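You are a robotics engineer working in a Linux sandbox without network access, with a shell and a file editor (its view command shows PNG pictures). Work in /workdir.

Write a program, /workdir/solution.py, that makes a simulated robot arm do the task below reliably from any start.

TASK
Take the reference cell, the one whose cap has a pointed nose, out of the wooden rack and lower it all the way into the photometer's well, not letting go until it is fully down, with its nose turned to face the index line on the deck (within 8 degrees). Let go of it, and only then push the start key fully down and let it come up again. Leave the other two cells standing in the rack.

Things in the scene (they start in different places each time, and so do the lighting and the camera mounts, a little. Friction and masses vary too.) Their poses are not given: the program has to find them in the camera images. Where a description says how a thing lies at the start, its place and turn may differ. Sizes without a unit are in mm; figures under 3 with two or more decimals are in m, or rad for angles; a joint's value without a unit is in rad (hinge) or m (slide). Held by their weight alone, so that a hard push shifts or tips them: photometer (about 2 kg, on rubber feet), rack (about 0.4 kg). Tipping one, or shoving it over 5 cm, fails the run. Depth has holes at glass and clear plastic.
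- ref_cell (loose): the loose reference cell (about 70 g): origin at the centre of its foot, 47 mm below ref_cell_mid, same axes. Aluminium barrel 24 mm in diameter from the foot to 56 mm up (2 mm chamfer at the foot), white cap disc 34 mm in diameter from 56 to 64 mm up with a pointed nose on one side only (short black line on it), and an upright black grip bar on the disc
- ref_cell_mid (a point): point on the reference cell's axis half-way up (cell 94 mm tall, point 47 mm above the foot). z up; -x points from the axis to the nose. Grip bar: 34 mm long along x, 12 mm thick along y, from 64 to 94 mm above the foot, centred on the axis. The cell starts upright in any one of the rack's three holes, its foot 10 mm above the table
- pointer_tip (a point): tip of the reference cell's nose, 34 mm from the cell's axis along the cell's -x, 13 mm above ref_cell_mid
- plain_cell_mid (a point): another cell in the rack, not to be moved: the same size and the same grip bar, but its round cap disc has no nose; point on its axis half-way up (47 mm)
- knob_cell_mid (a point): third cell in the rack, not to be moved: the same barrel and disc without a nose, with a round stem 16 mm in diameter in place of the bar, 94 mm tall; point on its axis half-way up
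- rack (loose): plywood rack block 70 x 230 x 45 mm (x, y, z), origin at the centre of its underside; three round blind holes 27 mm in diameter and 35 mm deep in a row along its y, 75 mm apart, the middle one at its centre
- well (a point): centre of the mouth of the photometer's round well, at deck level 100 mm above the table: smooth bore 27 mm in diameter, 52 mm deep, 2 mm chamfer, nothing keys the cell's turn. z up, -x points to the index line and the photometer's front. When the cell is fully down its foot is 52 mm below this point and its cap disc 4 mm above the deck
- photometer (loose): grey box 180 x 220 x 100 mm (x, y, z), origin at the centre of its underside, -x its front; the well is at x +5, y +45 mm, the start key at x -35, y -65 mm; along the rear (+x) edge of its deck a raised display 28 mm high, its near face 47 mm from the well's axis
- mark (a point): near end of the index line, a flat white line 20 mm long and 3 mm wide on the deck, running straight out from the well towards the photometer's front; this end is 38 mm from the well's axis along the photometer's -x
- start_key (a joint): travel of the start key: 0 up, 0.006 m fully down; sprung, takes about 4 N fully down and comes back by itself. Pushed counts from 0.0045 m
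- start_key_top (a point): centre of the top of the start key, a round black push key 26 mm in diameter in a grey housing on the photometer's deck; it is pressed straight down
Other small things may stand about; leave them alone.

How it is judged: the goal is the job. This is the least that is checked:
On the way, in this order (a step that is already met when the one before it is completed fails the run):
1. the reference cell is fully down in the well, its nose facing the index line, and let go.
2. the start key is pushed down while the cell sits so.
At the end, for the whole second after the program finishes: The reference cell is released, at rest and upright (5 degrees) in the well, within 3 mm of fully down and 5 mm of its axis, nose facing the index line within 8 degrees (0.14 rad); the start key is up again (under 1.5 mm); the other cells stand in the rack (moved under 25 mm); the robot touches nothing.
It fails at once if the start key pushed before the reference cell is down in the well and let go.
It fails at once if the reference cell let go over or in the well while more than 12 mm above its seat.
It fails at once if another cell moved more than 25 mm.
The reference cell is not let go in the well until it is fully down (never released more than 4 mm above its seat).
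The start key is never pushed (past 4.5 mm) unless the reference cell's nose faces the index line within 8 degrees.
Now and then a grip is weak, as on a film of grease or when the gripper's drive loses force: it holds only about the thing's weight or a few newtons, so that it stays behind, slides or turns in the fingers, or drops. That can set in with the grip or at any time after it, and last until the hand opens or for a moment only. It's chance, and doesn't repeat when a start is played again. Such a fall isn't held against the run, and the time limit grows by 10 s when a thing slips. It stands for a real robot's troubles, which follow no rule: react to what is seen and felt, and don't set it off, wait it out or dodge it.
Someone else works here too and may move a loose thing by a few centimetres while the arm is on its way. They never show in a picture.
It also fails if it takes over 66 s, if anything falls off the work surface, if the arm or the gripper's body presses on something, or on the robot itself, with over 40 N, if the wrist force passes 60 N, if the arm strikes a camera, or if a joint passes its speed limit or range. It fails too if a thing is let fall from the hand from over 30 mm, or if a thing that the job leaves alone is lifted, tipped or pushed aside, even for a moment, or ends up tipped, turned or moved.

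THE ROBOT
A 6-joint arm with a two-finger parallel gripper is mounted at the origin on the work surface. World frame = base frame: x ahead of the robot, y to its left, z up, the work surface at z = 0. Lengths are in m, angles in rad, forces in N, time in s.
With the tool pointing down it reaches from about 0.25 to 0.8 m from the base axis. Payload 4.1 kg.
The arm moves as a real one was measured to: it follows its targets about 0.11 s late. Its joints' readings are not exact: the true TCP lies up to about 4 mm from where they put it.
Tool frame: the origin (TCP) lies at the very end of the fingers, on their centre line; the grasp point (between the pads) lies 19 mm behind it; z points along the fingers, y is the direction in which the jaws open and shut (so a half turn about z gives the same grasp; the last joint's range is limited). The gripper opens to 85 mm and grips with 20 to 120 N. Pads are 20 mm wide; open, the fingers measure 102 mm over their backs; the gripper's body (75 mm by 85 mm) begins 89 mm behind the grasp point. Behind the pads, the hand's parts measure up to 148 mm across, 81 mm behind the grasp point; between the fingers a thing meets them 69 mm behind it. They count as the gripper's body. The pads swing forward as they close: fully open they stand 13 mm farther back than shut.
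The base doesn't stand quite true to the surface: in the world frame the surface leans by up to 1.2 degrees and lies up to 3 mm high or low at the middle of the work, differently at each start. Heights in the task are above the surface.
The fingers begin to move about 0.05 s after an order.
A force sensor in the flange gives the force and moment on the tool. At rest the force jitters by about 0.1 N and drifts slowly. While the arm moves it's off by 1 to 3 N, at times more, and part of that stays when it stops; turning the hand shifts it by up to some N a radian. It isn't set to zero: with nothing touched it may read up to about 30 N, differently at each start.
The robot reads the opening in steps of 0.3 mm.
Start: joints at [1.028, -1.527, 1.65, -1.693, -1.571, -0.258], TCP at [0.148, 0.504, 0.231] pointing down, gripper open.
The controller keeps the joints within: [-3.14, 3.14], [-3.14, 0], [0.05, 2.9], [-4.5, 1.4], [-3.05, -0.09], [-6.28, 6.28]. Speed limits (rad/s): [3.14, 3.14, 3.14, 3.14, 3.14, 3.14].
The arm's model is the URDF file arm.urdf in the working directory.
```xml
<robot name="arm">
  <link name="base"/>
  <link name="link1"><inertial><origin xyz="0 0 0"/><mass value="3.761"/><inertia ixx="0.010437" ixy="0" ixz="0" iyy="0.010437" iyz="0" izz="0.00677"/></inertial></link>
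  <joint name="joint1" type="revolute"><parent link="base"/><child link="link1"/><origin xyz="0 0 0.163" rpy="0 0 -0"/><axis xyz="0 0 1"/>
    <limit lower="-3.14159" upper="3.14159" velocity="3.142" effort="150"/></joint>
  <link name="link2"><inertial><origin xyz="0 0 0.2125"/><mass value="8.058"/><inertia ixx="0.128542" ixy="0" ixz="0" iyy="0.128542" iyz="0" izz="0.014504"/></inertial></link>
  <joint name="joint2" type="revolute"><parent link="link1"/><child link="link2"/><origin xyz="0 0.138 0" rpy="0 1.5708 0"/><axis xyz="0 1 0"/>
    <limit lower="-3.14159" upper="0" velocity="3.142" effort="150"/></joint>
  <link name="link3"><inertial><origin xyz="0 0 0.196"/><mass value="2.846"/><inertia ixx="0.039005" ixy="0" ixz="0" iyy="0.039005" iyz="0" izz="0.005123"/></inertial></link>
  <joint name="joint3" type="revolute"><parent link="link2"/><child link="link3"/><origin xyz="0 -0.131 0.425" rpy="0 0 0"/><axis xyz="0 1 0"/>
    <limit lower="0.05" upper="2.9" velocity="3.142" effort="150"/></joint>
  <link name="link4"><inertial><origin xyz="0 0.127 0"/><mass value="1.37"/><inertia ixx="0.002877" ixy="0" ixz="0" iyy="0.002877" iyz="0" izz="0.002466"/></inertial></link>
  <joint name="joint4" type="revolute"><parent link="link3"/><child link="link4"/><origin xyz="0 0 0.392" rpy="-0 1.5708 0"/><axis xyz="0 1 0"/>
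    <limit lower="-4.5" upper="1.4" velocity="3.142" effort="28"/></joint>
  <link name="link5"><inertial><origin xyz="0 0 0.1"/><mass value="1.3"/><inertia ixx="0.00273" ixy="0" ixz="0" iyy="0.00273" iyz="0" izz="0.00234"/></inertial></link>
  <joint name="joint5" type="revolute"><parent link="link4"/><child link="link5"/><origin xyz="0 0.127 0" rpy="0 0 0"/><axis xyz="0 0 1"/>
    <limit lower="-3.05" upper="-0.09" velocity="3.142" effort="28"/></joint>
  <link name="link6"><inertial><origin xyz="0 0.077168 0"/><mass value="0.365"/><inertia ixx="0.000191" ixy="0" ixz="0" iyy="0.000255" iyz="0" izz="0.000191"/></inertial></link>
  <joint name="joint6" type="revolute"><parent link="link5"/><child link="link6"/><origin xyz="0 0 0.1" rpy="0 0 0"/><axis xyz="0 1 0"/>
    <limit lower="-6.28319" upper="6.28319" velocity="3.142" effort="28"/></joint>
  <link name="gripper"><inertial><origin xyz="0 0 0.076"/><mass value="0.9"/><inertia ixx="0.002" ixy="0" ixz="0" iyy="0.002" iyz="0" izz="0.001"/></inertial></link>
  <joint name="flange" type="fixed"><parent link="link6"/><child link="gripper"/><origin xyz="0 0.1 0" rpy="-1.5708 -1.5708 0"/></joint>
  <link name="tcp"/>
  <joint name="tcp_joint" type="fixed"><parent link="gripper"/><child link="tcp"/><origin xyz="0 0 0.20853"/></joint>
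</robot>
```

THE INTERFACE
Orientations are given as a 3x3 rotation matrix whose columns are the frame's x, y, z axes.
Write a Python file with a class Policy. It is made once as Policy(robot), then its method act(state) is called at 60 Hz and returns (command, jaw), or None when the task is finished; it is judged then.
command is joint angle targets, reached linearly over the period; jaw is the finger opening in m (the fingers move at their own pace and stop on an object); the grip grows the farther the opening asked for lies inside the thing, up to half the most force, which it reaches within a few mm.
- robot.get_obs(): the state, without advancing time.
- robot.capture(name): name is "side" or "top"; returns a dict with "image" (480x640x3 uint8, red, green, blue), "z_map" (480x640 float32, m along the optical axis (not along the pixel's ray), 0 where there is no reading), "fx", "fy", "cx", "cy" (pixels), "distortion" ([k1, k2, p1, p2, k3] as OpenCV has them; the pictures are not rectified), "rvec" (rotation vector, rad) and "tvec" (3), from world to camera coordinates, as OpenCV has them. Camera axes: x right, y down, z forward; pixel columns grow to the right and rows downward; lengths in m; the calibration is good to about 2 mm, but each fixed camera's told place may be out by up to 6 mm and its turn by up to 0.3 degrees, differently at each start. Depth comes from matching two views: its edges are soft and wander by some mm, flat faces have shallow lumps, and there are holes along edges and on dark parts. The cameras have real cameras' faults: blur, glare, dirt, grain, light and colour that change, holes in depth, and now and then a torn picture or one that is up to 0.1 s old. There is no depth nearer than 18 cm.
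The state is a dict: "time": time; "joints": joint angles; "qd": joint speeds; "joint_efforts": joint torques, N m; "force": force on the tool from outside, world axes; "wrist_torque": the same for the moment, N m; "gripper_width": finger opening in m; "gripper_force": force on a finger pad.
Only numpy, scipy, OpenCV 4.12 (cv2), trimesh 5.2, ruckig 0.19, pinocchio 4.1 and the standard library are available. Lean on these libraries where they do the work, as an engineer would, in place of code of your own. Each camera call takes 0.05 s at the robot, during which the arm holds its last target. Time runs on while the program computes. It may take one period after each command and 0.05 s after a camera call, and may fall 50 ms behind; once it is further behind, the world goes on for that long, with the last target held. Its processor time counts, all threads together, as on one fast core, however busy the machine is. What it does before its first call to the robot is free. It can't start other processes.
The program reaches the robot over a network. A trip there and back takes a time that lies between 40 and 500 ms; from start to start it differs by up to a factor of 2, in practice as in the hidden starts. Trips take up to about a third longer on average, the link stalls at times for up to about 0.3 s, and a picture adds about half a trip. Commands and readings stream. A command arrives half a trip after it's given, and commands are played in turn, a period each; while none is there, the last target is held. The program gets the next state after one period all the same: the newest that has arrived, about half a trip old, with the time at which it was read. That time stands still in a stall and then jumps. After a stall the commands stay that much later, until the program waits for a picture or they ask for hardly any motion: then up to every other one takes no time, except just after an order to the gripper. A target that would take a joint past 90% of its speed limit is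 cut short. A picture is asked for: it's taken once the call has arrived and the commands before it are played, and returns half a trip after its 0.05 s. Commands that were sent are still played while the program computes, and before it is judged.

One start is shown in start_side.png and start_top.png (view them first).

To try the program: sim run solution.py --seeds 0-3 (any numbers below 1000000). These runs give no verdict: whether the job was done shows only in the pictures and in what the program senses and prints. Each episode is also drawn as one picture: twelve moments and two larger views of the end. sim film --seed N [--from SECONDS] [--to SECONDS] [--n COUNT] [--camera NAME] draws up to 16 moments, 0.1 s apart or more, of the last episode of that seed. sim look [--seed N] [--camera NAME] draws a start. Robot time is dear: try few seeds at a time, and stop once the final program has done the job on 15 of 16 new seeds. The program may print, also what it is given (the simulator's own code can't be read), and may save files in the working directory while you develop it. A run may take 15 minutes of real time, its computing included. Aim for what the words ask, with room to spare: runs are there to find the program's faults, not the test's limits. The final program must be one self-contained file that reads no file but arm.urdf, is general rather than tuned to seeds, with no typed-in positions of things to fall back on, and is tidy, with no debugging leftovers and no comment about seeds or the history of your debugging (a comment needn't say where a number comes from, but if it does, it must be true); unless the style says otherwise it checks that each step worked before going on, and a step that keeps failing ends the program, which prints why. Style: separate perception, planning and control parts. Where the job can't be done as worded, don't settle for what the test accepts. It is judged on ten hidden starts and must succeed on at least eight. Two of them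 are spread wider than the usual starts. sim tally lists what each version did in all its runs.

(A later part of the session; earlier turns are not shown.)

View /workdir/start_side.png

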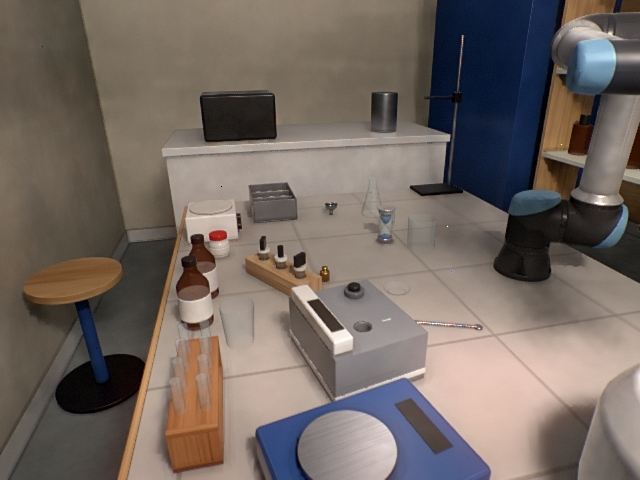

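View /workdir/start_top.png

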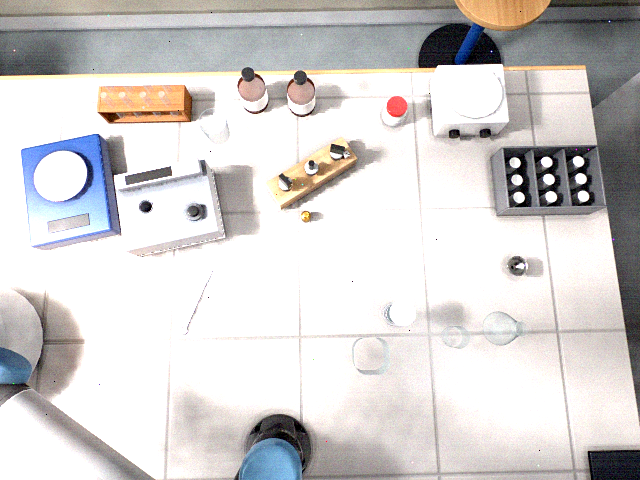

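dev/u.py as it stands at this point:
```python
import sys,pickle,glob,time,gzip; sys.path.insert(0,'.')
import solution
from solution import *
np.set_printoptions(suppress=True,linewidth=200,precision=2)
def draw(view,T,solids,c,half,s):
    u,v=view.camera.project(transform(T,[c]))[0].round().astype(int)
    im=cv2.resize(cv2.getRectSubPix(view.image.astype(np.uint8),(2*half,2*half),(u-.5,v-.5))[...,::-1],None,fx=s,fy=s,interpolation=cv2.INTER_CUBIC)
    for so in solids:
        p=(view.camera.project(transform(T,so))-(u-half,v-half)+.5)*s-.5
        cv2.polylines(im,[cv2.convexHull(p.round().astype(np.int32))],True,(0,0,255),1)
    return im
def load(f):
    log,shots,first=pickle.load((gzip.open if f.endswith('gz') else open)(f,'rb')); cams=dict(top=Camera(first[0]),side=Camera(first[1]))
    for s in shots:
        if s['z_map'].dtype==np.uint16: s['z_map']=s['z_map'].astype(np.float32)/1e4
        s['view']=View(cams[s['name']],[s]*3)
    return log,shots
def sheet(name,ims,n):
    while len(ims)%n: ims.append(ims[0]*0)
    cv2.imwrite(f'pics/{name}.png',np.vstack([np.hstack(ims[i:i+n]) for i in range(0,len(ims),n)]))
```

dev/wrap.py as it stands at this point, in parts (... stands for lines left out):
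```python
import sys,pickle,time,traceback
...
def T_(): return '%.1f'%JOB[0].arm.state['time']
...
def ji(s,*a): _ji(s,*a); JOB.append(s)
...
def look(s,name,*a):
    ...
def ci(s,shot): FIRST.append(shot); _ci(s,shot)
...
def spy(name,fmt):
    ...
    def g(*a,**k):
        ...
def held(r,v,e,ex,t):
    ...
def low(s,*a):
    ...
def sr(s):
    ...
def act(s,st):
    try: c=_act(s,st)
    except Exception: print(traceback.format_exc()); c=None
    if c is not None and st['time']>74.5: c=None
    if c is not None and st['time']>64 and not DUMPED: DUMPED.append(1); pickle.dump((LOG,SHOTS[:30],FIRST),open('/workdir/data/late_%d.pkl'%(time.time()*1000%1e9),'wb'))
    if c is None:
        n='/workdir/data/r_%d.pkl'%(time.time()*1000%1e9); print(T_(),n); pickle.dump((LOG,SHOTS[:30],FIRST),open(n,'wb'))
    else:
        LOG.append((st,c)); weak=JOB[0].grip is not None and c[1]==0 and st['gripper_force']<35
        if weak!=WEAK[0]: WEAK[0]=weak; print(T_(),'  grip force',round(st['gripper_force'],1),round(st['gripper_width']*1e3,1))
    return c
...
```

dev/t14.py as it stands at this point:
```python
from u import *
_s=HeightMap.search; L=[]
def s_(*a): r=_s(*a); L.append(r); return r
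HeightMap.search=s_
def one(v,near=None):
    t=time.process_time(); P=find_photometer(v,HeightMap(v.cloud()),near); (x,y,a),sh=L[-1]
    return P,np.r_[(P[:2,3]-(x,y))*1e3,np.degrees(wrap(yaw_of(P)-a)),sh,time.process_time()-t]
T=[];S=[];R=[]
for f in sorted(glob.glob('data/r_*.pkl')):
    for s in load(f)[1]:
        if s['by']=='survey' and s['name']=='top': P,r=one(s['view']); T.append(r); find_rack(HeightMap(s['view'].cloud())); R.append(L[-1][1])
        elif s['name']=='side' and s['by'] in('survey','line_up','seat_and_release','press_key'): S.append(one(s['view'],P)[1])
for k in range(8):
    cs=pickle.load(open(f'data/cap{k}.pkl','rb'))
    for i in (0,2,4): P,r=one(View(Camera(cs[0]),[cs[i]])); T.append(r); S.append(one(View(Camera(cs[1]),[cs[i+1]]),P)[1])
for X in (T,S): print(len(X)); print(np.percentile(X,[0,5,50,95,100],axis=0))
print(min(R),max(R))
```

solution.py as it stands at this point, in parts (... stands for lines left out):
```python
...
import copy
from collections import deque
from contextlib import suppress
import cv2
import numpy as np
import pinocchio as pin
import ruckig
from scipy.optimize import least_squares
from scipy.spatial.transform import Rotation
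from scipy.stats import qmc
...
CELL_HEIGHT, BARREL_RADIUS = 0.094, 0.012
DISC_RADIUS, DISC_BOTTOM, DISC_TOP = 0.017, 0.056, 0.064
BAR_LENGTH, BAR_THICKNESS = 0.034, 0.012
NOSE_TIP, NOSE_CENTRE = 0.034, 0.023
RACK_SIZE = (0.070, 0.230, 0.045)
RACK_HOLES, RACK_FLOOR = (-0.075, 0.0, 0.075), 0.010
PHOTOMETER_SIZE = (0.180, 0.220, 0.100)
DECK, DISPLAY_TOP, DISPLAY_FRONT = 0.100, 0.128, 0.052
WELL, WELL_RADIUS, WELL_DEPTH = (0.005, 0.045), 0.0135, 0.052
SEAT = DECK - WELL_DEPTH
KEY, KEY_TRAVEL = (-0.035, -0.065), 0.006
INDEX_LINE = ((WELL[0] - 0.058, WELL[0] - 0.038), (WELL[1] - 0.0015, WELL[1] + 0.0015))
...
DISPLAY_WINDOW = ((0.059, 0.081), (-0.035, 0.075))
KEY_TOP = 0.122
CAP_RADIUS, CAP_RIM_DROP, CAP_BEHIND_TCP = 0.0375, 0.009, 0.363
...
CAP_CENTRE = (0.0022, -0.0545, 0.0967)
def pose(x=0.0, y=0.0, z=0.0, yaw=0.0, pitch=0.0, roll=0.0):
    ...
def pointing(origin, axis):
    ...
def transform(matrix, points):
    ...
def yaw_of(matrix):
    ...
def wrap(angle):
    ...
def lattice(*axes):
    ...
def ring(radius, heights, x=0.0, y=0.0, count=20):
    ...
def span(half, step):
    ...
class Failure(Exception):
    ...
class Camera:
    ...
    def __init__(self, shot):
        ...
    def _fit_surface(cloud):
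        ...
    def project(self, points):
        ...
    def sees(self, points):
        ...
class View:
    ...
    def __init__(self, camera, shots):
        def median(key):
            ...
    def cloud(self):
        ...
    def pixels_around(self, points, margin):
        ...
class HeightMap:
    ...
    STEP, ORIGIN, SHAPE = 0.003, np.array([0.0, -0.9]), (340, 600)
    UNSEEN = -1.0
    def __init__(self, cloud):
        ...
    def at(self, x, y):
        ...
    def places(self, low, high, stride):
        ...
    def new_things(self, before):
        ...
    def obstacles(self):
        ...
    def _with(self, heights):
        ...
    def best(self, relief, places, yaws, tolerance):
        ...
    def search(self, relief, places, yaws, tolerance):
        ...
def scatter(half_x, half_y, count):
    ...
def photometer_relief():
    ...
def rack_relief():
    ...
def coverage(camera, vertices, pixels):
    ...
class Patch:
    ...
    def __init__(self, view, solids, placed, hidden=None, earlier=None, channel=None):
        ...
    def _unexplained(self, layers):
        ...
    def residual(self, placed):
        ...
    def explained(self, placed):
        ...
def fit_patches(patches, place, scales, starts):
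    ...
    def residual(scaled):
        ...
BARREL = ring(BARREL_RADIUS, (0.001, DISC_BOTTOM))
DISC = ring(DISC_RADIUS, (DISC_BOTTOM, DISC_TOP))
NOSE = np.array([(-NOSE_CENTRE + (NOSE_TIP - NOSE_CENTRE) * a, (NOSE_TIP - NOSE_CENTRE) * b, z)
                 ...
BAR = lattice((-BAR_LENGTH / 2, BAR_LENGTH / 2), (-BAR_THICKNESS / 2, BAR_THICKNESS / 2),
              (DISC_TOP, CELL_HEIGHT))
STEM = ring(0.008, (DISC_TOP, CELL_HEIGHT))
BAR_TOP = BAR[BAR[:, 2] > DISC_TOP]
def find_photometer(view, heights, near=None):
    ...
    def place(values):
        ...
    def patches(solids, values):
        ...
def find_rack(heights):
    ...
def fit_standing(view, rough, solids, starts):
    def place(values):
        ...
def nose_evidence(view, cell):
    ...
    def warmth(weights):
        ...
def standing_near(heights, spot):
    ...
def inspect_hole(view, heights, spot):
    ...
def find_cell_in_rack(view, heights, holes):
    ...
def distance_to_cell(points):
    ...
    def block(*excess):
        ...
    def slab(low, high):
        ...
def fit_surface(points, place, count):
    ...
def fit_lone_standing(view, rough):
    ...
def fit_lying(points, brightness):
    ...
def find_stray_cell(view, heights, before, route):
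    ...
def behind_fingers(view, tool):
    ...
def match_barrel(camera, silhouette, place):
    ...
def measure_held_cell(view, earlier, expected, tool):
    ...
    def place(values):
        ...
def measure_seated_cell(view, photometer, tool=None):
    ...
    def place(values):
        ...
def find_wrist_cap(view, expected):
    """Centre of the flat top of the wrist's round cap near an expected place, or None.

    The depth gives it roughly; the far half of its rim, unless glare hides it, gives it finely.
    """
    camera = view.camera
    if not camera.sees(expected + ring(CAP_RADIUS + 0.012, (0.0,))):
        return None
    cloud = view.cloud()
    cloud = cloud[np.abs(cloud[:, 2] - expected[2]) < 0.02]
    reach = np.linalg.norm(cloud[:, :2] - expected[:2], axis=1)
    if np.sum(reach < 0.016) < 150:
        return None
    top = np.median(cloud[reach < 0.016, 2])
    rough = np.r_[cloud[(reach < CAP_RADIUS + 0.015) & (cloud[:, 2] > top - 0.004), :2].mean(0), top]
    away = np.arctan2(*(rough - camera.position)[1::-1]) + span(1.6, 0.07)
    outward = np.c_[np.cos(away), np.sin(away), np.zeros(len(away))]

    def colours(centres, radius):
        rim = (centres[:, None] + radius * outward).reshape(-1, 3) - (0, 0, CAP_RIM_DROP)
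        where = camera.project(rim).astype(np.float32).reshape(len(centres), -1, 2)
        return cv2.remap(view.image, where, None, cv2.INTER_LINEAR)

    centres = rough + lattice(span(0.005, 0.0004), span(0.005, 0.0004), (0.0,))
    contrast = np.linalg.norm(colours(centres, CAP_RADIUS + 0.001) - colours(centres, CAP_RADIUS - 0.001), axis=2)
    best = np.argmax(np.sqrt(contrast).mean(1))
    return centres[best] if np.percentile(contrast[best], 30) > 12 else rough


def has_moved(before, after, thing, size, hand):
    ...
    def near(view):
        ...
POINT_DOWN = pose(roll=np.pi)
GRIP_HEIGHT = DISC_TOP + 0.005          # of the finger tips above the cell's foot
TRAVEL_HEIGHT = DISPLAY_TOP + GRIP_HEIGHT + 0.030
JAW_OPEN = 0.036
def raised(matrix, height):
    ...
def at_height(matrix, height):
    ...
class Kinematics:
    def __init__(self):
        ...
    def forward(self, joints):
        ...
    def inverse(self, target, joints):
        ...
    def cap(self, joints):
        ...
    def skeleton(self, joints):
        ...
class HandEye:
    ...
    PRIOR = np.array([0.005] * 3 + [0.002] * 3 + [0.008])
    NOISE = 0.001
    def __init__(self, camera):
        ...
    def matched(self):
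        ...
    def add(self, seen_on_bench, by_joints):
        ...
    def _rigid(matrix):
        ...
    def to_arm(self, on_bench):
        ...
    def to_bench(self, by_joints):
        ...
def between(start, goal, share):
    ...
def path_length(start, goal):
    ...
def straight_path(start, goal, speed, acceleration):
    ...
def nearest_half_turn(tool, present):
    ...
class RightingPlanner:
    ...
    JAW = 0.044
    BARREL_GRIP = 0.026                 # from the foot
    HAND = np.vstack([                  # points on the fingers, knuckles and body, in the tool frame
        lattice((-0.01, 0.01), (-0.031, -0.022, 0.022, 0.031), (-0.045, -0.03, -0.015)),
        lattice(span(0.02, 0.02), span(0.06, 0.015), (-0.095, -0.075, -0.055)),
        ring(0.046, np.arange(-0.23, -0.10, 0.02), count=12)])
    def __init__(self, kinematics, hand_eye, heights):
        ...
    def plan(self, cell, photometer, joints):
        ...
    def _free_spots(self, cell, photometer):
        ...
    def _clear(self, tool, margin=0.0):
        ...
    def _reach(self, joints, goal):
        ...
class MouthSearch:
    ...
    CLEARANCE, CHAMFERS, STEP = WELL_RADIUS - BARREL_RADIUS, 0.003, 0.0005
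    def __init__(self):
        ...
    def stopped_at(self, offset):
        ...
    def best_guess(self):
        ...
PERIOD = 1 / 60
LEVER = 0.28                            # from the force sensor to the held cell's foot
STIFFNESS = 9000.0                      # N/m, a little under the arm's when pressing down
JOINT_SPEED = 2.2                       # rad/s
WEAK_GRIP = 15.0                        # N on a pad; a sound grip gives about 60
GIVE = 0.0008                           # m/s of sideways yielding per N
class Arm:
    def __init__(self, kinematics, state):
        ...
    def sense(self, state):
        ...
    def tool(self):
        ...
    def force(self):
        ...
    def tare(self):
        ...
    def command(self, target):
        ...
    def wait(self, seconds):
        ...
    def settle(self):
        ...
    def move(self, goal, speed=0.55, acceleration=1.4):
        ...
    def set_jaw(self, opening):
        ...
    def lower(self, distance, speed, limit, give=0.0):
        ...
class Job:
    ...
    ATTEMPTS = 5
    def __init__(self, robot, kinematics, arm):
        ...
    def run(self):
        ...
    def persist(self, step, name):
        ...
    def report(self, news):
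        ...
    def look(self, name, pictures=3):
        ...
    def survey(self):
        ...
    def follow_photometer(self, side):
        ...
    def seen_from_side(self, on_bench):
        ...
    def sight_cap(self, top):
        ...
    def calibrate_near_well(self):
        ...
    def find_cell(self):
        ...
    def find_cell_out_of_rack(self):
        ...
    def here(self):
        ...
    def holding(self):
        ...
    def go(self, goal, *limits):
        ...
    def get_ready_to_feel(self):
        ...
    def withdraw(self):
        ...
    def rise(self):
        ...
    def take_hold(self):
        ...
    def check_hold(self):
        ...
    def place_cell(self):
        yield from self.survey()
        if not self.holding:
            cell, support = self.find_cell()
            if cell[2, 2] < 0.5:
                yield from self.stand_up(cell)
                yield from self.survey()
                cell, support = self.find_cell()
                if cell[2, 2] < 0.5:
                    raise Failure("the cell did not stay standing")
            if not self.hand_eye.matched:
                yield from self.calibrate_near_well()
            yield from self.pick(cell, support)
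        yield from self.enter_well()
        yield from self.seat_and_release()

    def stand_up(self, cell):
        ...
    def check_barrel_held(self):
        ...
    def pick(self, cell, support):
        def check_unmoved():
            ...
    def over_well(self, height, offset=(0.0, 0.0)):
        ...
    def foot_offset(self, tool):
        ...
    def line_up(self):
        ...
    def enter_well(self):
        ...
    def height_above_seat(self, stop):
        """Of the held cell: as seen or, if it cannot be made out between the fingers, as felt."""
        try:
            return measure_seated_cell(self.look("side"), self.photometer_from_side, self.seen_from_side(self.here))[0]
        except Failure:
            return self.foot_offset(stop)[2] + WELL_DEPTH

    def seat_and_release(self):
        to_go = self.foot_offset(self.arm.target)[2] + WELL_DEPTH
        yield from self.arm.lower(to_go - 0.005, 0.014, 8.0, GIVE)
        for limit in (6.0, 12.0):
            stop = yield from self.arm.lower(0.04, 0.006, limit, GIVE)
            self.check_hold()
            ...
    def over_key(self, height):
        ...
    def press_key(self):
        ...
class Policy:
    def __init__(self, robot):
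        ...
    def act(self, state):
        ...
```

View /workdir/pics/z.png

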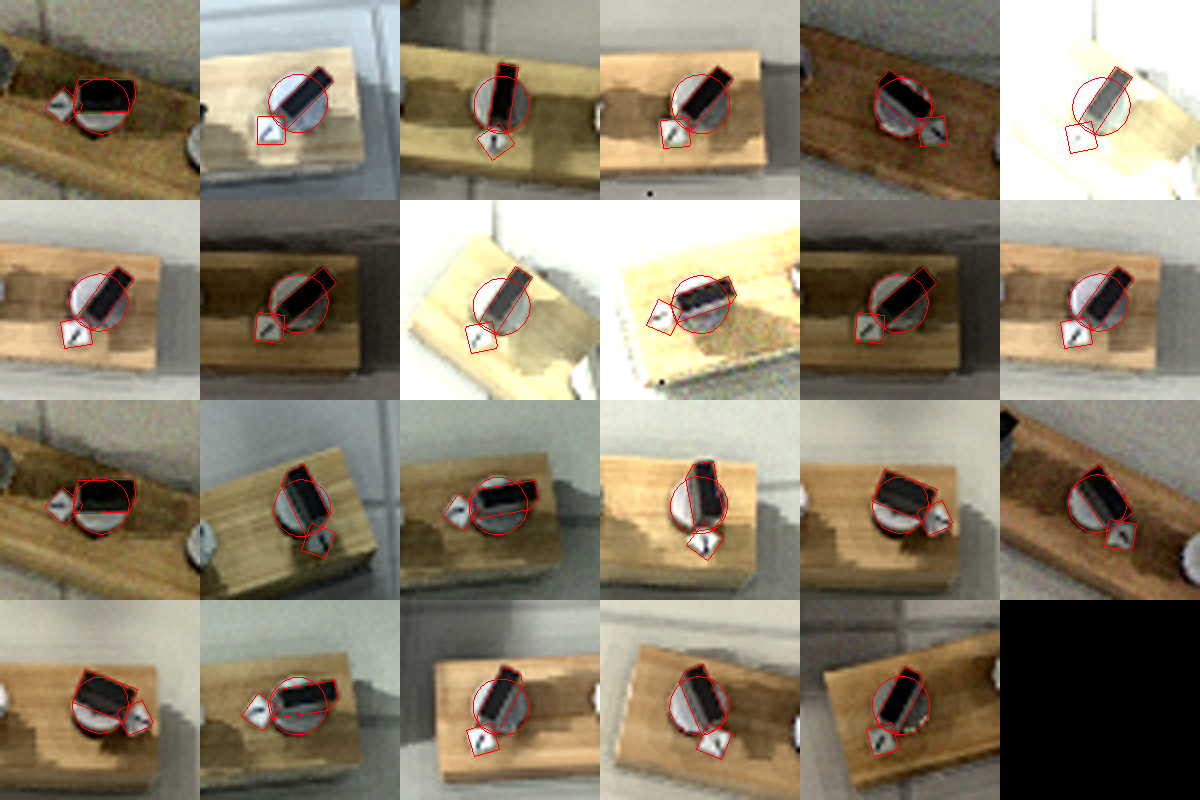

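```bash
cd /workdir && sim run solution.py --seeds 200-203
```

```text
seed 200: ran (35.96 s, 3.29 s of it while the program computed)
  peaks (forces smoothed over 0.04 s; joint_speed as a share of its limit): {'wrist_N': 21.18, 'joint_speed': 0.7}
  printed:
    26.8 s: the cell is let go, seen 1.2 mm above its seat and 0.0 degrees off the line
    33.7 s: the key went down 5.8 mm and is up again
seed 201: ran (33.47 s, 2.38 s of it while the program computed)
  peaks (forces smoothed over 0.04 s; joint_speed as a share of its limit): {'wrist_N': 16.99, 'joint_speed': 0.43}
  printed:
    25.5 s: the cell is let go, seen -0.0 mm above its seat and 0.3 degrees off the line
    31.3 s: the key went down 6.1 mm and is up again
seed 202: ran (34.32 s, 3.57 s of it while the program computed)
  peaks (forces smoothed over 0.04 s; joint_speed as a share of its limit): {'wrist_N': 18.71, 'joint_speed': 0.7}
  printed:
    25.9 s: the cell is let go, seen 0.4 mm above its seat and 0.0 degrees off the line
    32.0 s: the key went down 6.0 mm and is up again
seed 203: stopped at 66.00 s: out of time (66.0 s, 4.4 s of it while the program computed)
  peaks (forces smoothed over 0.04 s; joint_speed as a share of its limit): {'wrist_N': 17.65, 'joint_speed': 0.7}; upsets: ['photometer was moved 23 mm at 17.6 s']
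  printed:
    19.2 s: the photometer has been moved
    40.0 s: placing the cell: the cell does not go into the well
seed 200 drawn, picture: /workdir/pics/film_57_200.png
seed 201 drawn, picture: /workdir/pics/film_57_201.png
seed 202 drawn, picture: /workdir/pics/film_57_202.png
seed 203 drawn, picture: /workdir/pics/film_57_203.png
4 run
```

View /workdir/pics/film_57_203.png

```bash
cd /workdir && sed "s/st\['time'\]>74.5/st['time']>45/" dev/test.py > dev/test2.py && sim run dev/test2.py --seeds 203
```

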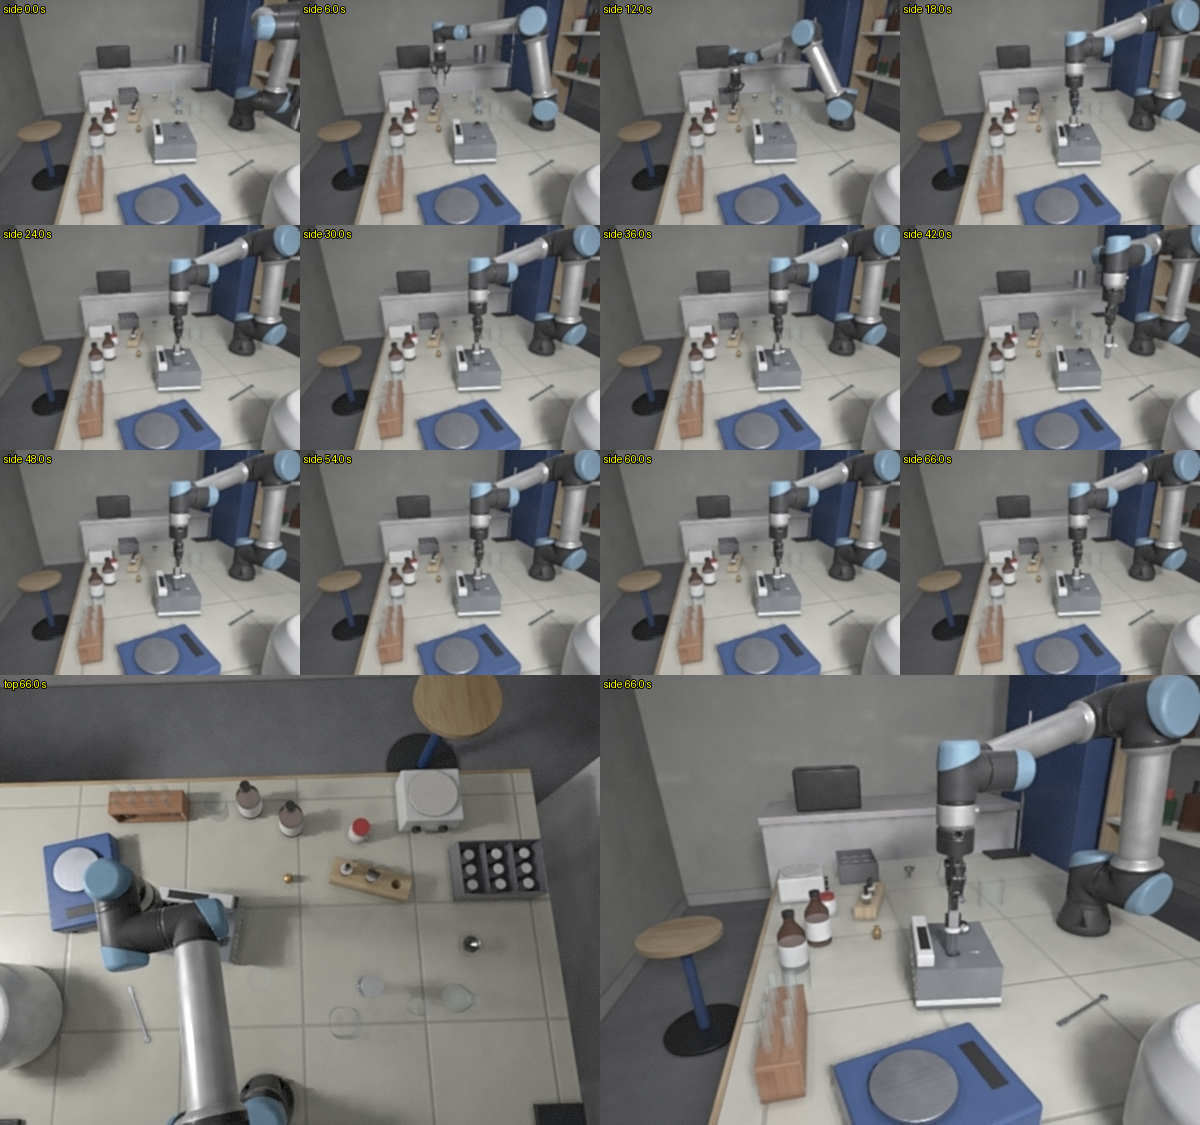

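```text
seed 203: ran (46.59 s, 2.28 s of it while the program computed)
  peaks (forces smoothed over 0.04 s; joint_speed as a share of its limit): {'wrist_N': 16.88, 'joint_speed': 0.41}; upsets: ['photometer was moved 23 mm at 17.2 s']
  printed:
    0.0   inspect_hole [0.34, 0.66]
    0.0   inspect_hole [0.36, -0.01]
    0.0   inspect_hole [-0.2, -0.05]
    3.8   find_wrist_cap [-1.6  2.6  5.3]
    6.9   find_wrist_cap [ 2.8  4.1 -3.1]
    15.4   measure_held_cell (array([-0.3,  0. , -0.7]), np.float64(0.5), 'F', 61)
    18.5   stop [ 0.2  0.1 -2.8] [-2.  -0.4 10. ]
    18.8 s: the photometer has been moved
    20.6   measure_held_cell (array([0.4, 0. , 0.1]), np.float64(-0.3), 'F', 61)
    23.6   stop [ 0.1  0.1 -3. ] [-1.7 -1.1  9. ]
    25.2   stop [-0.8 -1.4 -3.2] [-1.4 -0.9  8.3]
    26.7   stop [-1.8  0.6 -2.9] [-1.5 -1.   9.1]
    28.2   stop [-2.9 -1.5 -3. ] [-1.1 -0.8  7.9]
    30.1   measure_held_cell (array([0.3, 0. , 0. ]), np.float64(-0.3), 'F', 62)
    32.8   stop [ 0.1  0.1 -2.9] [-1.6 -0.9  8.3]
    34.3   stop [-0.8 -1.4 -3.2] [-1.2 -0.8  8.7]
    35.7   stop [-1.9  0.5 -2.8] [-1.2 -0.9  8.3]
    42.7   stop [  1.2  -3.5 -54.6] [-2.  -1.2  7.7]
    43.0   measure_seated_cell [-0.6  0. ]
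    45.0 /workdir/data/r_221859184.pkl
seed 203 drawn, picture: /workdir/pics/film_58_203.png
1 run
```

```bash
cd /workdir && cat > dev/t26.py <<'E'
from u import *
K=Kinematics(); ims=[]
log,shots=load(sys.argv[1]); he=HandEye(shots[0]['view'].camera)
print('cam',shots[0]['view'].camera.position,shots[1]['view'].camera.position)
for s in shots:
    v=s['view']; print(s['name'],s['by'],round(s['state']['time'],1), None if s['P'] is None else (transform(s['P'],(*WELL,0))*1e3,transform(s['PS'],(*WELL,0))*1e3,np.degrees([yaw_of(s['P']),yaw_of(s['PS'])])))
    if s['name']=='top' and s['by'] in('calibrate_near_well','pick'):
        cap=K.cap(s['state']['joints']); e=transform(np.linalg.inv(v.camera.bench_in_world),cap); r=find_wrist_cap(v,e); print('  cap',e*1e3,(r-e)*1e3)
        ims.append(draw(v,pose(*r),[ring(CAP_RADIUS,(-CAP_RIM_DROP,),count=60),ring(.001,(0,))],(0,0,0),50,5))
        h=v.points[...,2]; u_,v_=v.camera.project([r])[0].round().astype(int)
        d=np.nan_to_num((h[v_-50:v_+50,u_-50:u_+50]-r[2])*1e3*10+128).clip(0,255).astype(np.uint8); ims.append(cv2.resize(cv2.applyColorMap(d,cv2.COLORMAP_JET),None,fx=5,fy=5,interpolation=0))
    if s['by']=='survey':
        P=find_photometer(v,HeightMap(v.cloud())); ims.append(draw(v,P,[lattice(*INDEX_LINE,(DECK,)),lattice(*DISPLAY_WINDOW,(DISPLAY_TOP,)),ring(WELL_RADIUS+.002,(DECK,),*WELL)],(0.005,.03,.1),50,5))
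sheet('z',ims,3)
E
python dev/t26.py data/r_221859184.pkl; cat dev/lg.py; python dev/lg.py data/r_221859184.pkl 35 39.5 6
```

View /workdir/pics/z.png

```text
cam [ 0.3  -0.1   1.21] [0.74 0.95 0.54]
top survey 0.0 None
side survey 0.0 None
top calibrate_near_well 3.8 (array([497.09, 214.5 ,   0.  ]), array([495.33, 209.17,   0.  ]), array([-9.35, -9.89]))
  cap [494.19 211.79 590.03] [0.75 5.74 5.38]
top pick 6.9 (array([497.09, 214.5 ,   0.  ]), array([495.33, 209.17,   0.  ]), array([-9.35, -9.89]))
  cap [ 580.71 -377.21  482.18] [1.78 6.24 1.86]
top <genexpr> 6.9 (array([497.09, 214.5 ,   0.  ]), array([495.33, 209.17,   0.  ]), array([-9.35, -9.89]))
side <genexpr> 6.9 (array([497.09, 214.5 ,   0.  ]), array([495.33, 209.17,   0.  ]), array([-9.35, -9.89]))
top <genexpr> 10.7 (array([497.09, 214.5 ,   0.  ]), array([495.33, 209.17,   0.  ]), array([-9.35, -9.89]))
side <genexpr> 10.7 (array([497.09, 214.5 ,   0.  ]), array([495.33, 209.17,   0.  ]), array([-9.35, -9.89]))
side line_up 15.4 (array([497.09, 214.5 ,   0.  ]), array([495.33, 209.17,   0.  ]), array([-9.35, -9.89]))
side enter_well 18.8 (array([497.09, 214.5 ,   0.  ]), array([495.33, 209.17,   0.  ]), array([-9.35, -9.89]))
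side line_up 20.6 (array([486.3 , 234.08,   0.  ]), array([484.73, 228.86,   0.  ]), array([ -9.46, -10.01]))
side enter_well 28.5 (array([486.3 , 234.08,   0.  ]), array([484.73, 228.86,   0.  ]), array([ -9.46, -10.01]))
side line_up 30.1 (array([486.3 , 234.08,   0.  ]), array([484.73, 228.86,   0.  ]), array([ -9.46, -10.01]))
side height_above_seat 43.0 (array([486.3 , 234.08,   0.  ]), array([484.73, 228.86,   0.  ]), array([ -9.46, -10.01]))
import sys,pickle; sys.path.insert(0,'dev')
from base import *
K=Kinematics();np.set_printoptions(suppress=True,linewidth=200)
log,shots=pickle.load(open(sys.argv[1],'rb'))[:2]; t0,t1,n=map(float,sys.argv[2:5])
L=[l for l in log if t0<=l[0]['time']<=t1]; F0=np.mean([l[0]['force'] for l in L[:5]],0); M0=np.mean([l[0]['wrist_torque'] for l in L[:5]],0)
for s,c in L[::int(n)]: print(round(s['time'],2),(K.forward(s['joints'])[:3,3]*1e3).round(2),(K.forward(c[0])[:3,3]*1e3).round(2),(s['force']-F0).round(1),(s['wrist_torque']-M0).round(2),round(s['gripper_width']*1e3,1),round(s['gripper_force'],1))
35.02 [483.72 231.87 169.22] [483.7  232.04 169.28] [-0.  -0.   0.2] [ 0.01  0.   -0.  ] 8.5 61.5
35.11 [483.66 232.01 169.21] [483.7  232.04 169.28] [0.1 0.  0.1] [ 0.01  0.   -0.  ] 8.5 61.5
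35.21 [483.66 232.03 169.22] [483.7  232.04 168.45] [-0.2  0.2  0.2] [ 0.   -0.    0.01] 8.5 61.5
35.31 [483.67 232.04 169.11] [483.7  232.04 167.45] [ 0.2 -0.1  0. ] [-0.01 -0.01 -0.01] 8.5 61.5
35.42 [483.66 232.03 168.3 ] [483.7  232.04 166.45] [ 0.  -0.   0.5] [-0.01 -0.01 -0.  ] 8.5 61.5
35.51 [483.66 232.03 167.41] [483.7  232.04 165.45] [-0.6  0.   0.4] [-0.02 -0.01 -0.01] 8.5 61.5
35.62 [483.65 232.04 166.32] [483.7  232.04 164.45] [-0.5  0.1  0.3] [-0.02 -0.02 -0.01] 8.5 61.5
35.71 [483.72 232.03 165.48] [483.7  232.04 163.45] [-1.2 -0.4  6.2] [-0.17  0.14 -0.  ] 8.5 62.0
35.82 [484.12 232.05 165.18] [483.81 232.04 165.9 ] [-2.8 -1.4 16. ] [-0.5   0.89 -0.01] 8.5 63.2
35.91 [484.03 232.09 165.5 ] [483.81 232.06 168.26] [-1.2  0.4  4.7] [-0.01  0.31 -0.01] 8.5 61.9
36.02 [483.73 232.03 166.5 ] [483.81 232.06 169.28] [-0.1  0.1  0.4] [-0.02 -0.   -0.01] 8.5 61.5
36.11 [483.78 232.06 168.21] [484.15 231.74 169.29] [-0.6 -0.3  0.3] [-0.02 -0.   -0.01] 8.5 61.5
36.22 [483.87 231.97 169.11] [486.16 229.77 169.32] [-0.4  0.1 -0.1] [ 0.01 -0.   -0.01] 8.5 61.5
36.32 [484.55 231.31 169.23] [487.6  228.37 169.34] [-0.5  0.8  0.1] [0.02 0.02 0.  ] 8.5 61.5
36.42 [486.23 229.66 169.26] [487.65 228.32 169.34] [-0.1  0.5  0.3] [-0.04 -0.03 -0.02] 8.5 61.5
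36.51 [487.3  228.6  169.26] [487.65 228.32 169.34] [-0.2  0.5 -0.1] [-0.05 -0.03 -0.01] 8.5 61.5
36.61 [487.57 228.33 169.25] [487.65 228.32 169.34] [-0.5  0.6 -0.1] [-0.04 -0.02 -0.02] 8.5 61.5
36.71 [487.6  228.31 169.26] [487.65 228.32 168.67] [-0.5  0.5 -0.1] [-0.03 -0.02 -0.01] 8.5 61.5
36.81 [487.62 228.31 169.19] [487.65 228.32 167.67] [-0.7  0.4 -0. ] [-0.03 -0.01 -0.01] 8.5 61.5
36.91 [487.62 228.31 168.55] [487.65 228.32 166.67] [-0.5  0.2  0.3] [-0.03 -0.01 -0.01] 8.5 61.5
37.02 [487.61 228.31 167.54] [487.65 228.32 165.67] [-0.1  0.3  0.4] [-0.01 -0.02 -0.01] 8.5 61.5
37.11 [487.61 228.31 166.63] [487.65 228.32 164.67] [-0.3 -0.3  0.3] [-0.04 -0.01 -0.01] 8.5 61.5
37.21 [487.61 228.31 165.63] [487.65 228.32 163.67] [-0.2 -0.1  0.7] [-0.02 -0.01 -0.01] 8.5 61.5
37.32 [487.63 228.25 164.67] [487.63 228.3  162.67] [-2.1 -1.3  2.6] [-0.48  0.52 -0.01] 8.5 61.7
37.41 [487.51 228.11 163.73] [487.45 228.16 161.67] [-3.4 -2.3  4.8] [-0.9   1.06 -0.02] 8.5 61.9
37.51 [487.25 227.97 162.51] [487.27 228.   160.67] [-3.3 -2.4  1.5] [-0.98  1.06 -0.01] 8.5 61.5
37.62 [487.1  227.84 161.38] [487.09 227.84 159.67] [-3.  -2.6  1.1] [-0.86  0.91 -0.01] 8.5 61.5
37.71 [486.99 227.74 160.49] [486.91 227.68 158.67] [-2.3 -1.7  1. ] [-0.76  0.73 -0.02] 8.5 61.6
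37.8 [486.88 227.63 159.61] [486.75 227.52 157.67] [-1.9 -1.3  0.8] [-0.65  0.59 -0.01] 8.5 61.6
37.9 [486.76 227.51 158.63] [486.63 227.39 156.67] [-1.2 -1.2  0.9] [-0.52  0.42 -0.01] 8.5 61.5
38.01 [486.63 227.39 157.57] [486.56 227.31 155.67] [-0.9 -0.8  0.8] [-0.38  0.28 -0.01] 8.5 61.5
38.12 [486.53 227.3  156.51] [486.51 227.25 155.2 ] [-0.6 -0.5  0.8] [-0.27  0.18 -0.01] 8.5 61.5
38.21 [486.46 227.24 155.77] [486.49 227.23 153.8 ] [-0.4 -0.4  0.4] [-0.18  0.13 -0.  ] 8.5 61.5
38.31 [486.45 227.2  154.91] [486.48 227.22 152.4 ] [-0.5 -0.   0.5] [-0.16  0.11 -0.02] 8.5 61.5
38.41 [486.42 227.18 153.63] [486.47 227.21 151.  ] [-0.6 -0.3  0.6] [-0.15  0.1   0.  ] 8.5 61.5
38.51 [486.41 227.17 152.24] [486.47 227.21 149.6 ] [-0.3 -0.2  0.7] [-0.13  0.08 -0.  ] 8.5 61.5
38.62 [486.4  227.17 150.8 ] [486.47 227.21 148.2 ] [-0.8 -0.1  0.5] [-0.14  0.07 -0.01] 8.5 61.5
38.72 [486.4  227.17 149.44] [486.47 227.21 146.8 ] [-0.4 -0.4  0.6] [-0.14  0.08 -0.01] 8.5 61.5
38.81 [486.4  227.16 148.16] [486.47 227.21 145.4 ] [-0.6 -0.   0.6] [-0.14  0.09 -0.02] 8.5 61.5
38.91 [486.39 227.16 146.76] [486.46 227.21 144.  ] [-0.7 -0.2  0.5] [-0.14  0.08 -0.02] 8.5 61.5
39.01 [486.39 227.16 145.36] [486.46 227.21 142.6 ] [-1.  -0.4  0.8] [-0.15  0.09 -0.02] 8.5 61.5
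39.11 [486.39 227.16 143.96] [486.46 227.2  141.2 ] [-0.1 -0.6  0.9] [-0.14  0.1  -0.  ] 8.5 61.5
39.21 [486.39 227.16 142.56] [486.45 227.2  139.8 ] [-0.4 -0.3  0.5] [-0.14  0.09 -0.02] 8.5 61.5
39.31 [486.38 227.15 141.16] [486.45 227.19 138.4 ] [-0.7 -0.2  0.7] [-0.15  0.09 -0.01] 8.5 61.5
39.41 [486.38 227.15 139.76] [486.45 227.19 137.  ] [-0.9  0.1  0.6] [-0.14  0.09 -0.  ] 8.5 61.5
```

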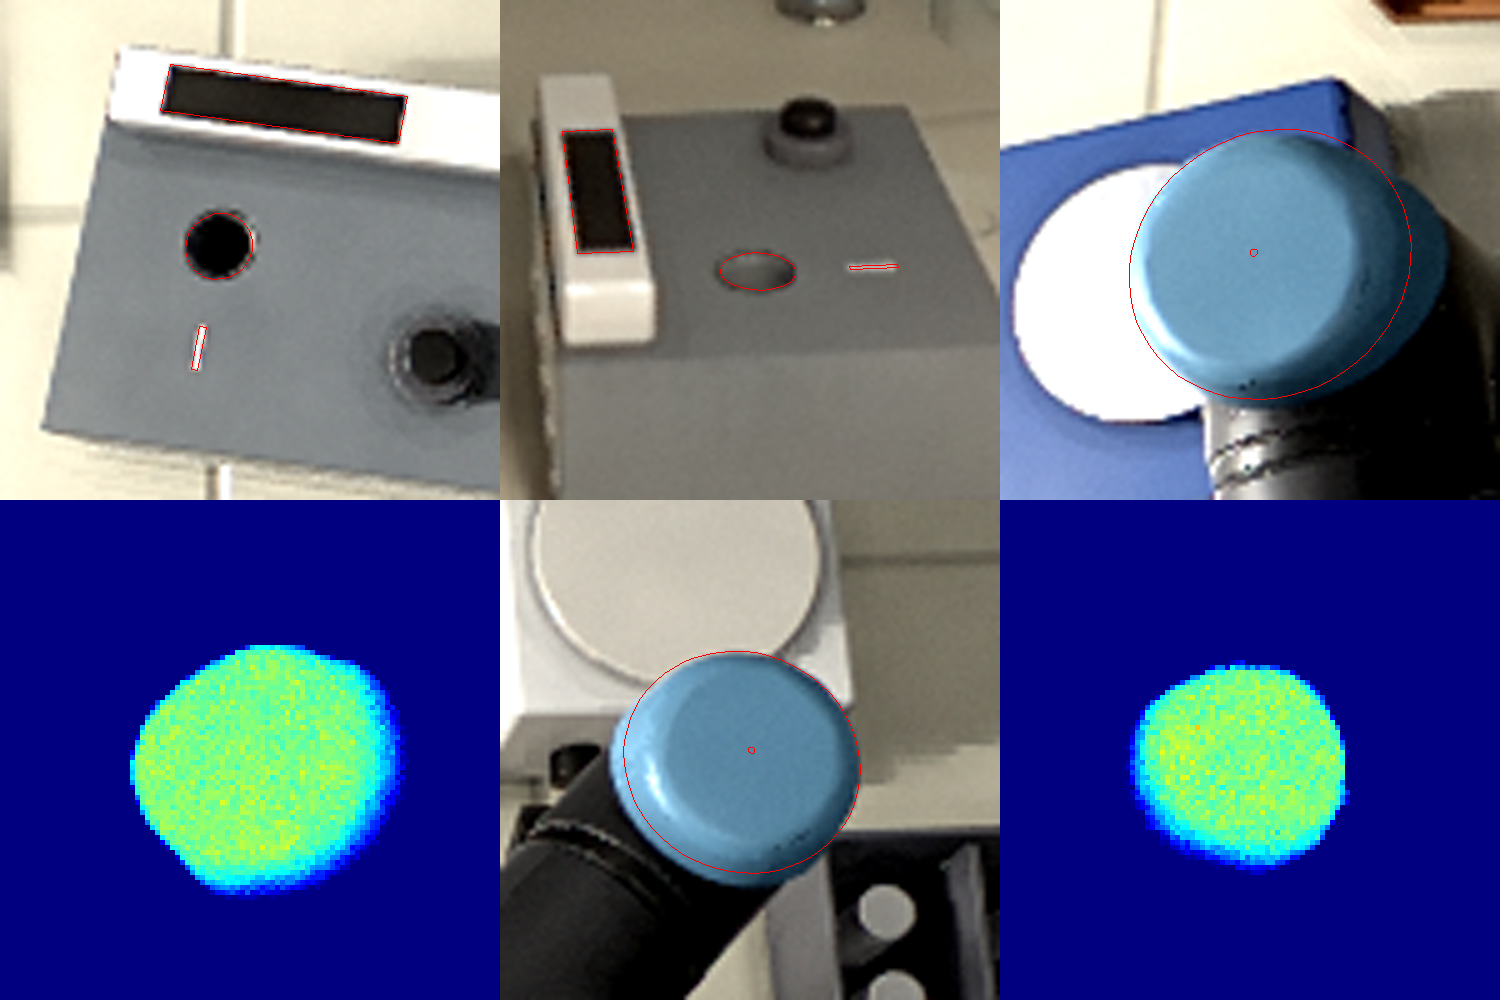

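```bash
cd /workdir && cat > dev/t27.py <<'E'
from u import *
import inspect
src=inspect.getsource(find_wrist_cap).replace("return centres[best] if np.percentile(contrast[best], 30) > 12 else rough","return rough,centres[best],np.percentile(contrast[best],[10,30,50]),np.sqrt(contrast).mean(1).reshape(25,25) if len(centres)==625 else np.sqrt(contrast).mean(1)")
exec(src)
K=Kinematics(); ims=[]
for f in sorted(glob.glob('data/r_*.pkl')):
    log,shots=load(f)
    for s in shots[:5]:
        v=s['view']
        if s['name']=='top' and s['by'] in('calibrate_near_well','pick'):
            cap=K.cap(s['state']['joints']); e=transform(np.linalg.inv(v.camera.bench_in_world),cap); r=find_wrist_cap(v,e)
            if r is None: print(f,None); continue
            print(f[7:16],s['by'][:4],(r[0]-e)*1e3,(r[1]-r[0])[:2]*1e3,r[2])
            if s['by'][0]=='c': ims.append(draw(v,pose(*r[1]),[ring(CAP_RADIUS,(-CAP_RIM_DROP,),count=60)],(0,0,0),40,3))
sheet('z',ims,6)
E
python dev/t27.py
cat > dev/t28.py <<'E'
from u import *
K=Kinematics()
for f in sorted(glob.glob('data/r_*.pkl')):
    log,shots,_=pickle.load(open(f,'rb'))
    lu=[s for s in shots if s['by']=='line_up']; se=[s for s in shots if s['by'] in('seat_and_release','height_above_seat')]
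    if not se: continue
    t1=se[0]['state']['time']; t0=[s for s in lu if s['state']['time']<t1][-1]['state']['time']
    L=[s for s,c in log if t0<s['time']<t1]
    p=np.array([K.forward(s['joints'])[:3,3] for s in L])*1e3; F=np.array([s['force'][2] for s in L]); M=np.array([s['wrist_torque'] for s in L])
    i0=np.argmax(p[:,2]<p[-1,2]+59); F-=np.median(F[i0:i0+15]); M-=np.median(M[i0:i0+15],0)
    fin=p[np.argmax(p[:,2]<p[-1,2]+35)]; out=[]
    top=(p[:,2]>p[-1,2]+42)&(np.arange(len(p))>i0)
    st=np.flatnonzero(top[1:]&(F[1:]>6)&(F[:-1]<=6))+1
    for i in st: out.append((np.r_[p[i,:2]-fin[:2],p[i,2]-p[-1,2]-52].round(1).tolist(),np.round([-M[i,1]/.28,M[i,0]/.28],1).tolist()))
    last=st[-1] if len(st) else i0; j=np.flatnonzero((p[:,2]>p[-1,2]+53.5))[-1]
    print(f[7:16],out,' entry from',(p[j,:2]-fin[:2]).round(1),'Fmax',F[max(j,last+40):][top[max(j,last+40):]].max().round(1))
E
python dev/t28.py
```

View /workdir/pics/z.png

```text
217687977 cali [6.27 0.02 4.36] [2.4 1.6] [ 63.13  98.2  143.58]
217687977 pick [5.54 1.12 3.48] [ 2.8 -1.6] [64.43 85.02 99.81]
217939216 cali [-1.27 -3.8  -0.31] [4.8 3.6] [36.38 79.2  99.96]
217939216 pick [-0.36  0.27  0.63] [ 1.6 -0.8] [ 30.85  78.76 114.61]
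217950613 cali [-1.31 -2.77 -4.62] [3.6 3.2] [38.44 51.32 65.9 ]
217950613 pick [-1.88 -0.78 -4.75] [ 2.4 -0.4] [ 44.62  71.5  101.22]
217952118 cali [-3.66 -3.05  0.86] [3.2 3.2] [26.53 40.06 69.29]
217952118 pick [-1.47 -0.78  1.41] [ 1.6 -1.2] [ 40.21 110.21 142.78]
217960460 cali [-2.65 -1.69  1.11] [3.6 3.6] [ 31.25  53.16 120.84]
217960460 pick [-1.47 -0.62  2.39] [2.4 0. ] [ 43.03 129.92 158.59]
218384523 cali [ 3.08 -4.17 -0.05] [2.4 2.4] [ 51.01  90.08 123.65]
218384523 pick [ 2.34 -0.77 -1.48] [ 0.4 -2.4] [ 76.97 130.4  155.78]
218395597 cali [ 2.55 -5.17  5.  ] [2.  2.4] [20.44 39.46 46.56]
218395597 pick [ 1.06 -1.61  4.5 ] [ 1.6 -2. ] [41.68 61.04 75.31]
218966632 cali [-5.16 -2.06  2.81] [-0.8 -4.8] [0. 0. 0.]
218966632 pick [-4.13  1.03  3.  ] [ 1.2 -1.2] [ 0.   33.84 75.86]
218984205 cali [ 6.61 -0.39  0.51] [4.8 4.8] [ 0.    0.   55.86]
218984205 pick [6.73 2.77 1.39] [ 2.4 -0.8] [ 0.   26.07 92.79]
218986787 cali [ 2.27 -5.41  5.02] [2.4 2.4] [20.73 38.78 52.56]
218986787 pick [ 1.27 -2.03  4.7 ] [ 1.2 -1.2] [39.64 61.81 80.23]
219001884 cali [ 2.86 -4.44 -0.03] [2.8 2.8] [ 47.96  87.7  129.99]
219001884 pick [ 2.44 -0.8  -1.59] [ 0.4 -2.4] [ 81.17 123.09 142.77]
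219295242 cali [ 6.15 -0.16  4.63] [2.4 1.6] [ 58.74  95.71 150.61]
219299413 cali [-3.65  3.96  1.5 ] [2.8 3.2] [26.03 38.72 49.41]
219868628 cali [-2.73  4.96  1.25] [4.  2.4] [ 43.75  79.58 104.38]
219868628 pick [-0.58  6.17  2.45] [ 2.  -1.6] [ 37.6   47.41 113.51]
219869397 cali [ 0.51 -1.4   1.84] [3.6 2.4] [ 48.12  73.77 105.32]
219869397 pick [-1.46  2.52 -0.39] [ 2.  -1.6] [19.69 41.1  47.3 ]
219869455 cali [1.31 1.04 1.39] [4.4 2. ] [34.19 51.88 70.29]
219869455 pick [-3.08 -5.08 -0.41] [4.8 2.4] [54.96 65.44 87.22]
219889756 cali [3.59 0.04 5.11] [2.4 3.2] [35.1  59.11 77.4 ]
219889756 pick [6.61 6.34 4.33] [ 0.8 -3.6] [32.33 49.76 63.11]
220129634 cali [1.48 0.89 1.43] [4. 2.] [45.39 66.56 90.13]
220129634 pick [ 0.15  3.12 -0.86] [ 3.6 -2. ] [48.62 58.64 83.75]
220134380 cali [-2.96  5.43  1.49] [4.4 2. ] [ 41.93  79.01 114.35]
220134380 pick [-0.55  6.54  2.27] [ 2. -2.] [ 42.01  53.99 132.73]
221120875 cali [ 0.52  0.11 -2.2 ] [3.2 2.4] [49.85 67.31 81.55]
221120875 pick [ 0.98  0.58 -0.76] [ 2.  -0.8] [ 50.64 124.97 154.54]
221135772 cali [-2.46 -8.54  1.54] [3.6 1.2] [45.75 69.5  93.4 ]
221135772 pick [-0.63 -7.81  3.75] [0.8 0. ] [ 36.99  74.44 120.5 ]
221859184 cali [-2.05  4.14  5.38] [2.8 1.6] [11.5  26.78 41.04]
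221859184 pick [-1.42  8.64  1.86] [ 3.2 -2.4] [33.47 52.65 75.61]
217687977 []  entry from [-0.4  1.9] Fmax 0.4
217939216 []  entry from [-0.5  1.9] Fmax 0.9
217950613 [([0.6, 4.0, -0.6], [-1.0, -0.4]), ([-3.1, 3.9, -0.4], [-0.8, -0.6]), ([-0.3, 8.3, -0.2], [-1.3, -0.6])]  entry from [ 0.1 -1.1] Fmax 0.7
217952118 [([-0.4, 3.4, -0.5], [-0.8, -0.3]), ([-3.1, 5.4, -0.2], [-0.8, -0.5]), ([-3.4, 0.4, -0.9], [-0.2, -0.3])]  entry from [ 1.7 -1. ] Fmax 0.7
217960460 [([0.7, 3.5, -1.0], [-1.4, -0.4]), ([-2.8, 3.3, -0.5], [-1.2, -0.3]), ([-0.0, 7.6, -0.4], [-1.3, -0.3])]  entry from [ 1.2 -1. ] Fmax 0.6
218966632 [([1.2, 2.9, -0.5], [-1.4, -1.0])]  entry from [-0.3  1.7] Fmax 4.5
218984205 []  entry from [0.1 0.5] Fmax 0.8
218986787 []  entry from [-0.1  0.4] Fmax 0.9
219868628 []  entry from [0. 0.] Fmax 0.6
219869397 []  entry from [-0.6  0.9] Fmax 1.6
219869455 []  entry from [-0. -0.] Fmax 0.6
219889756 []  entry from [ 0. -0.] Fmax 0.4
220129634 []  entry from [-0.  0.] Fmax 0.5
220134380 []  entry from [-0. -0.] Fmax 0.9
221120875 []  entry from [-0.2  0.1] Fmax 0.9
221135772 []  entry from [-0.2  0.1] Fmax 0.8
221859184 [([-0.7, 4.1, -0.4], [-1.5, -0.9]), ([-1.9, 2.7, -0.7], [-1.2, -0.7]), ([-2.6, 4.9, -0.3], [-1.0, -0.7])]  entry from [1.2 1.1] Fmax 4.0
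```

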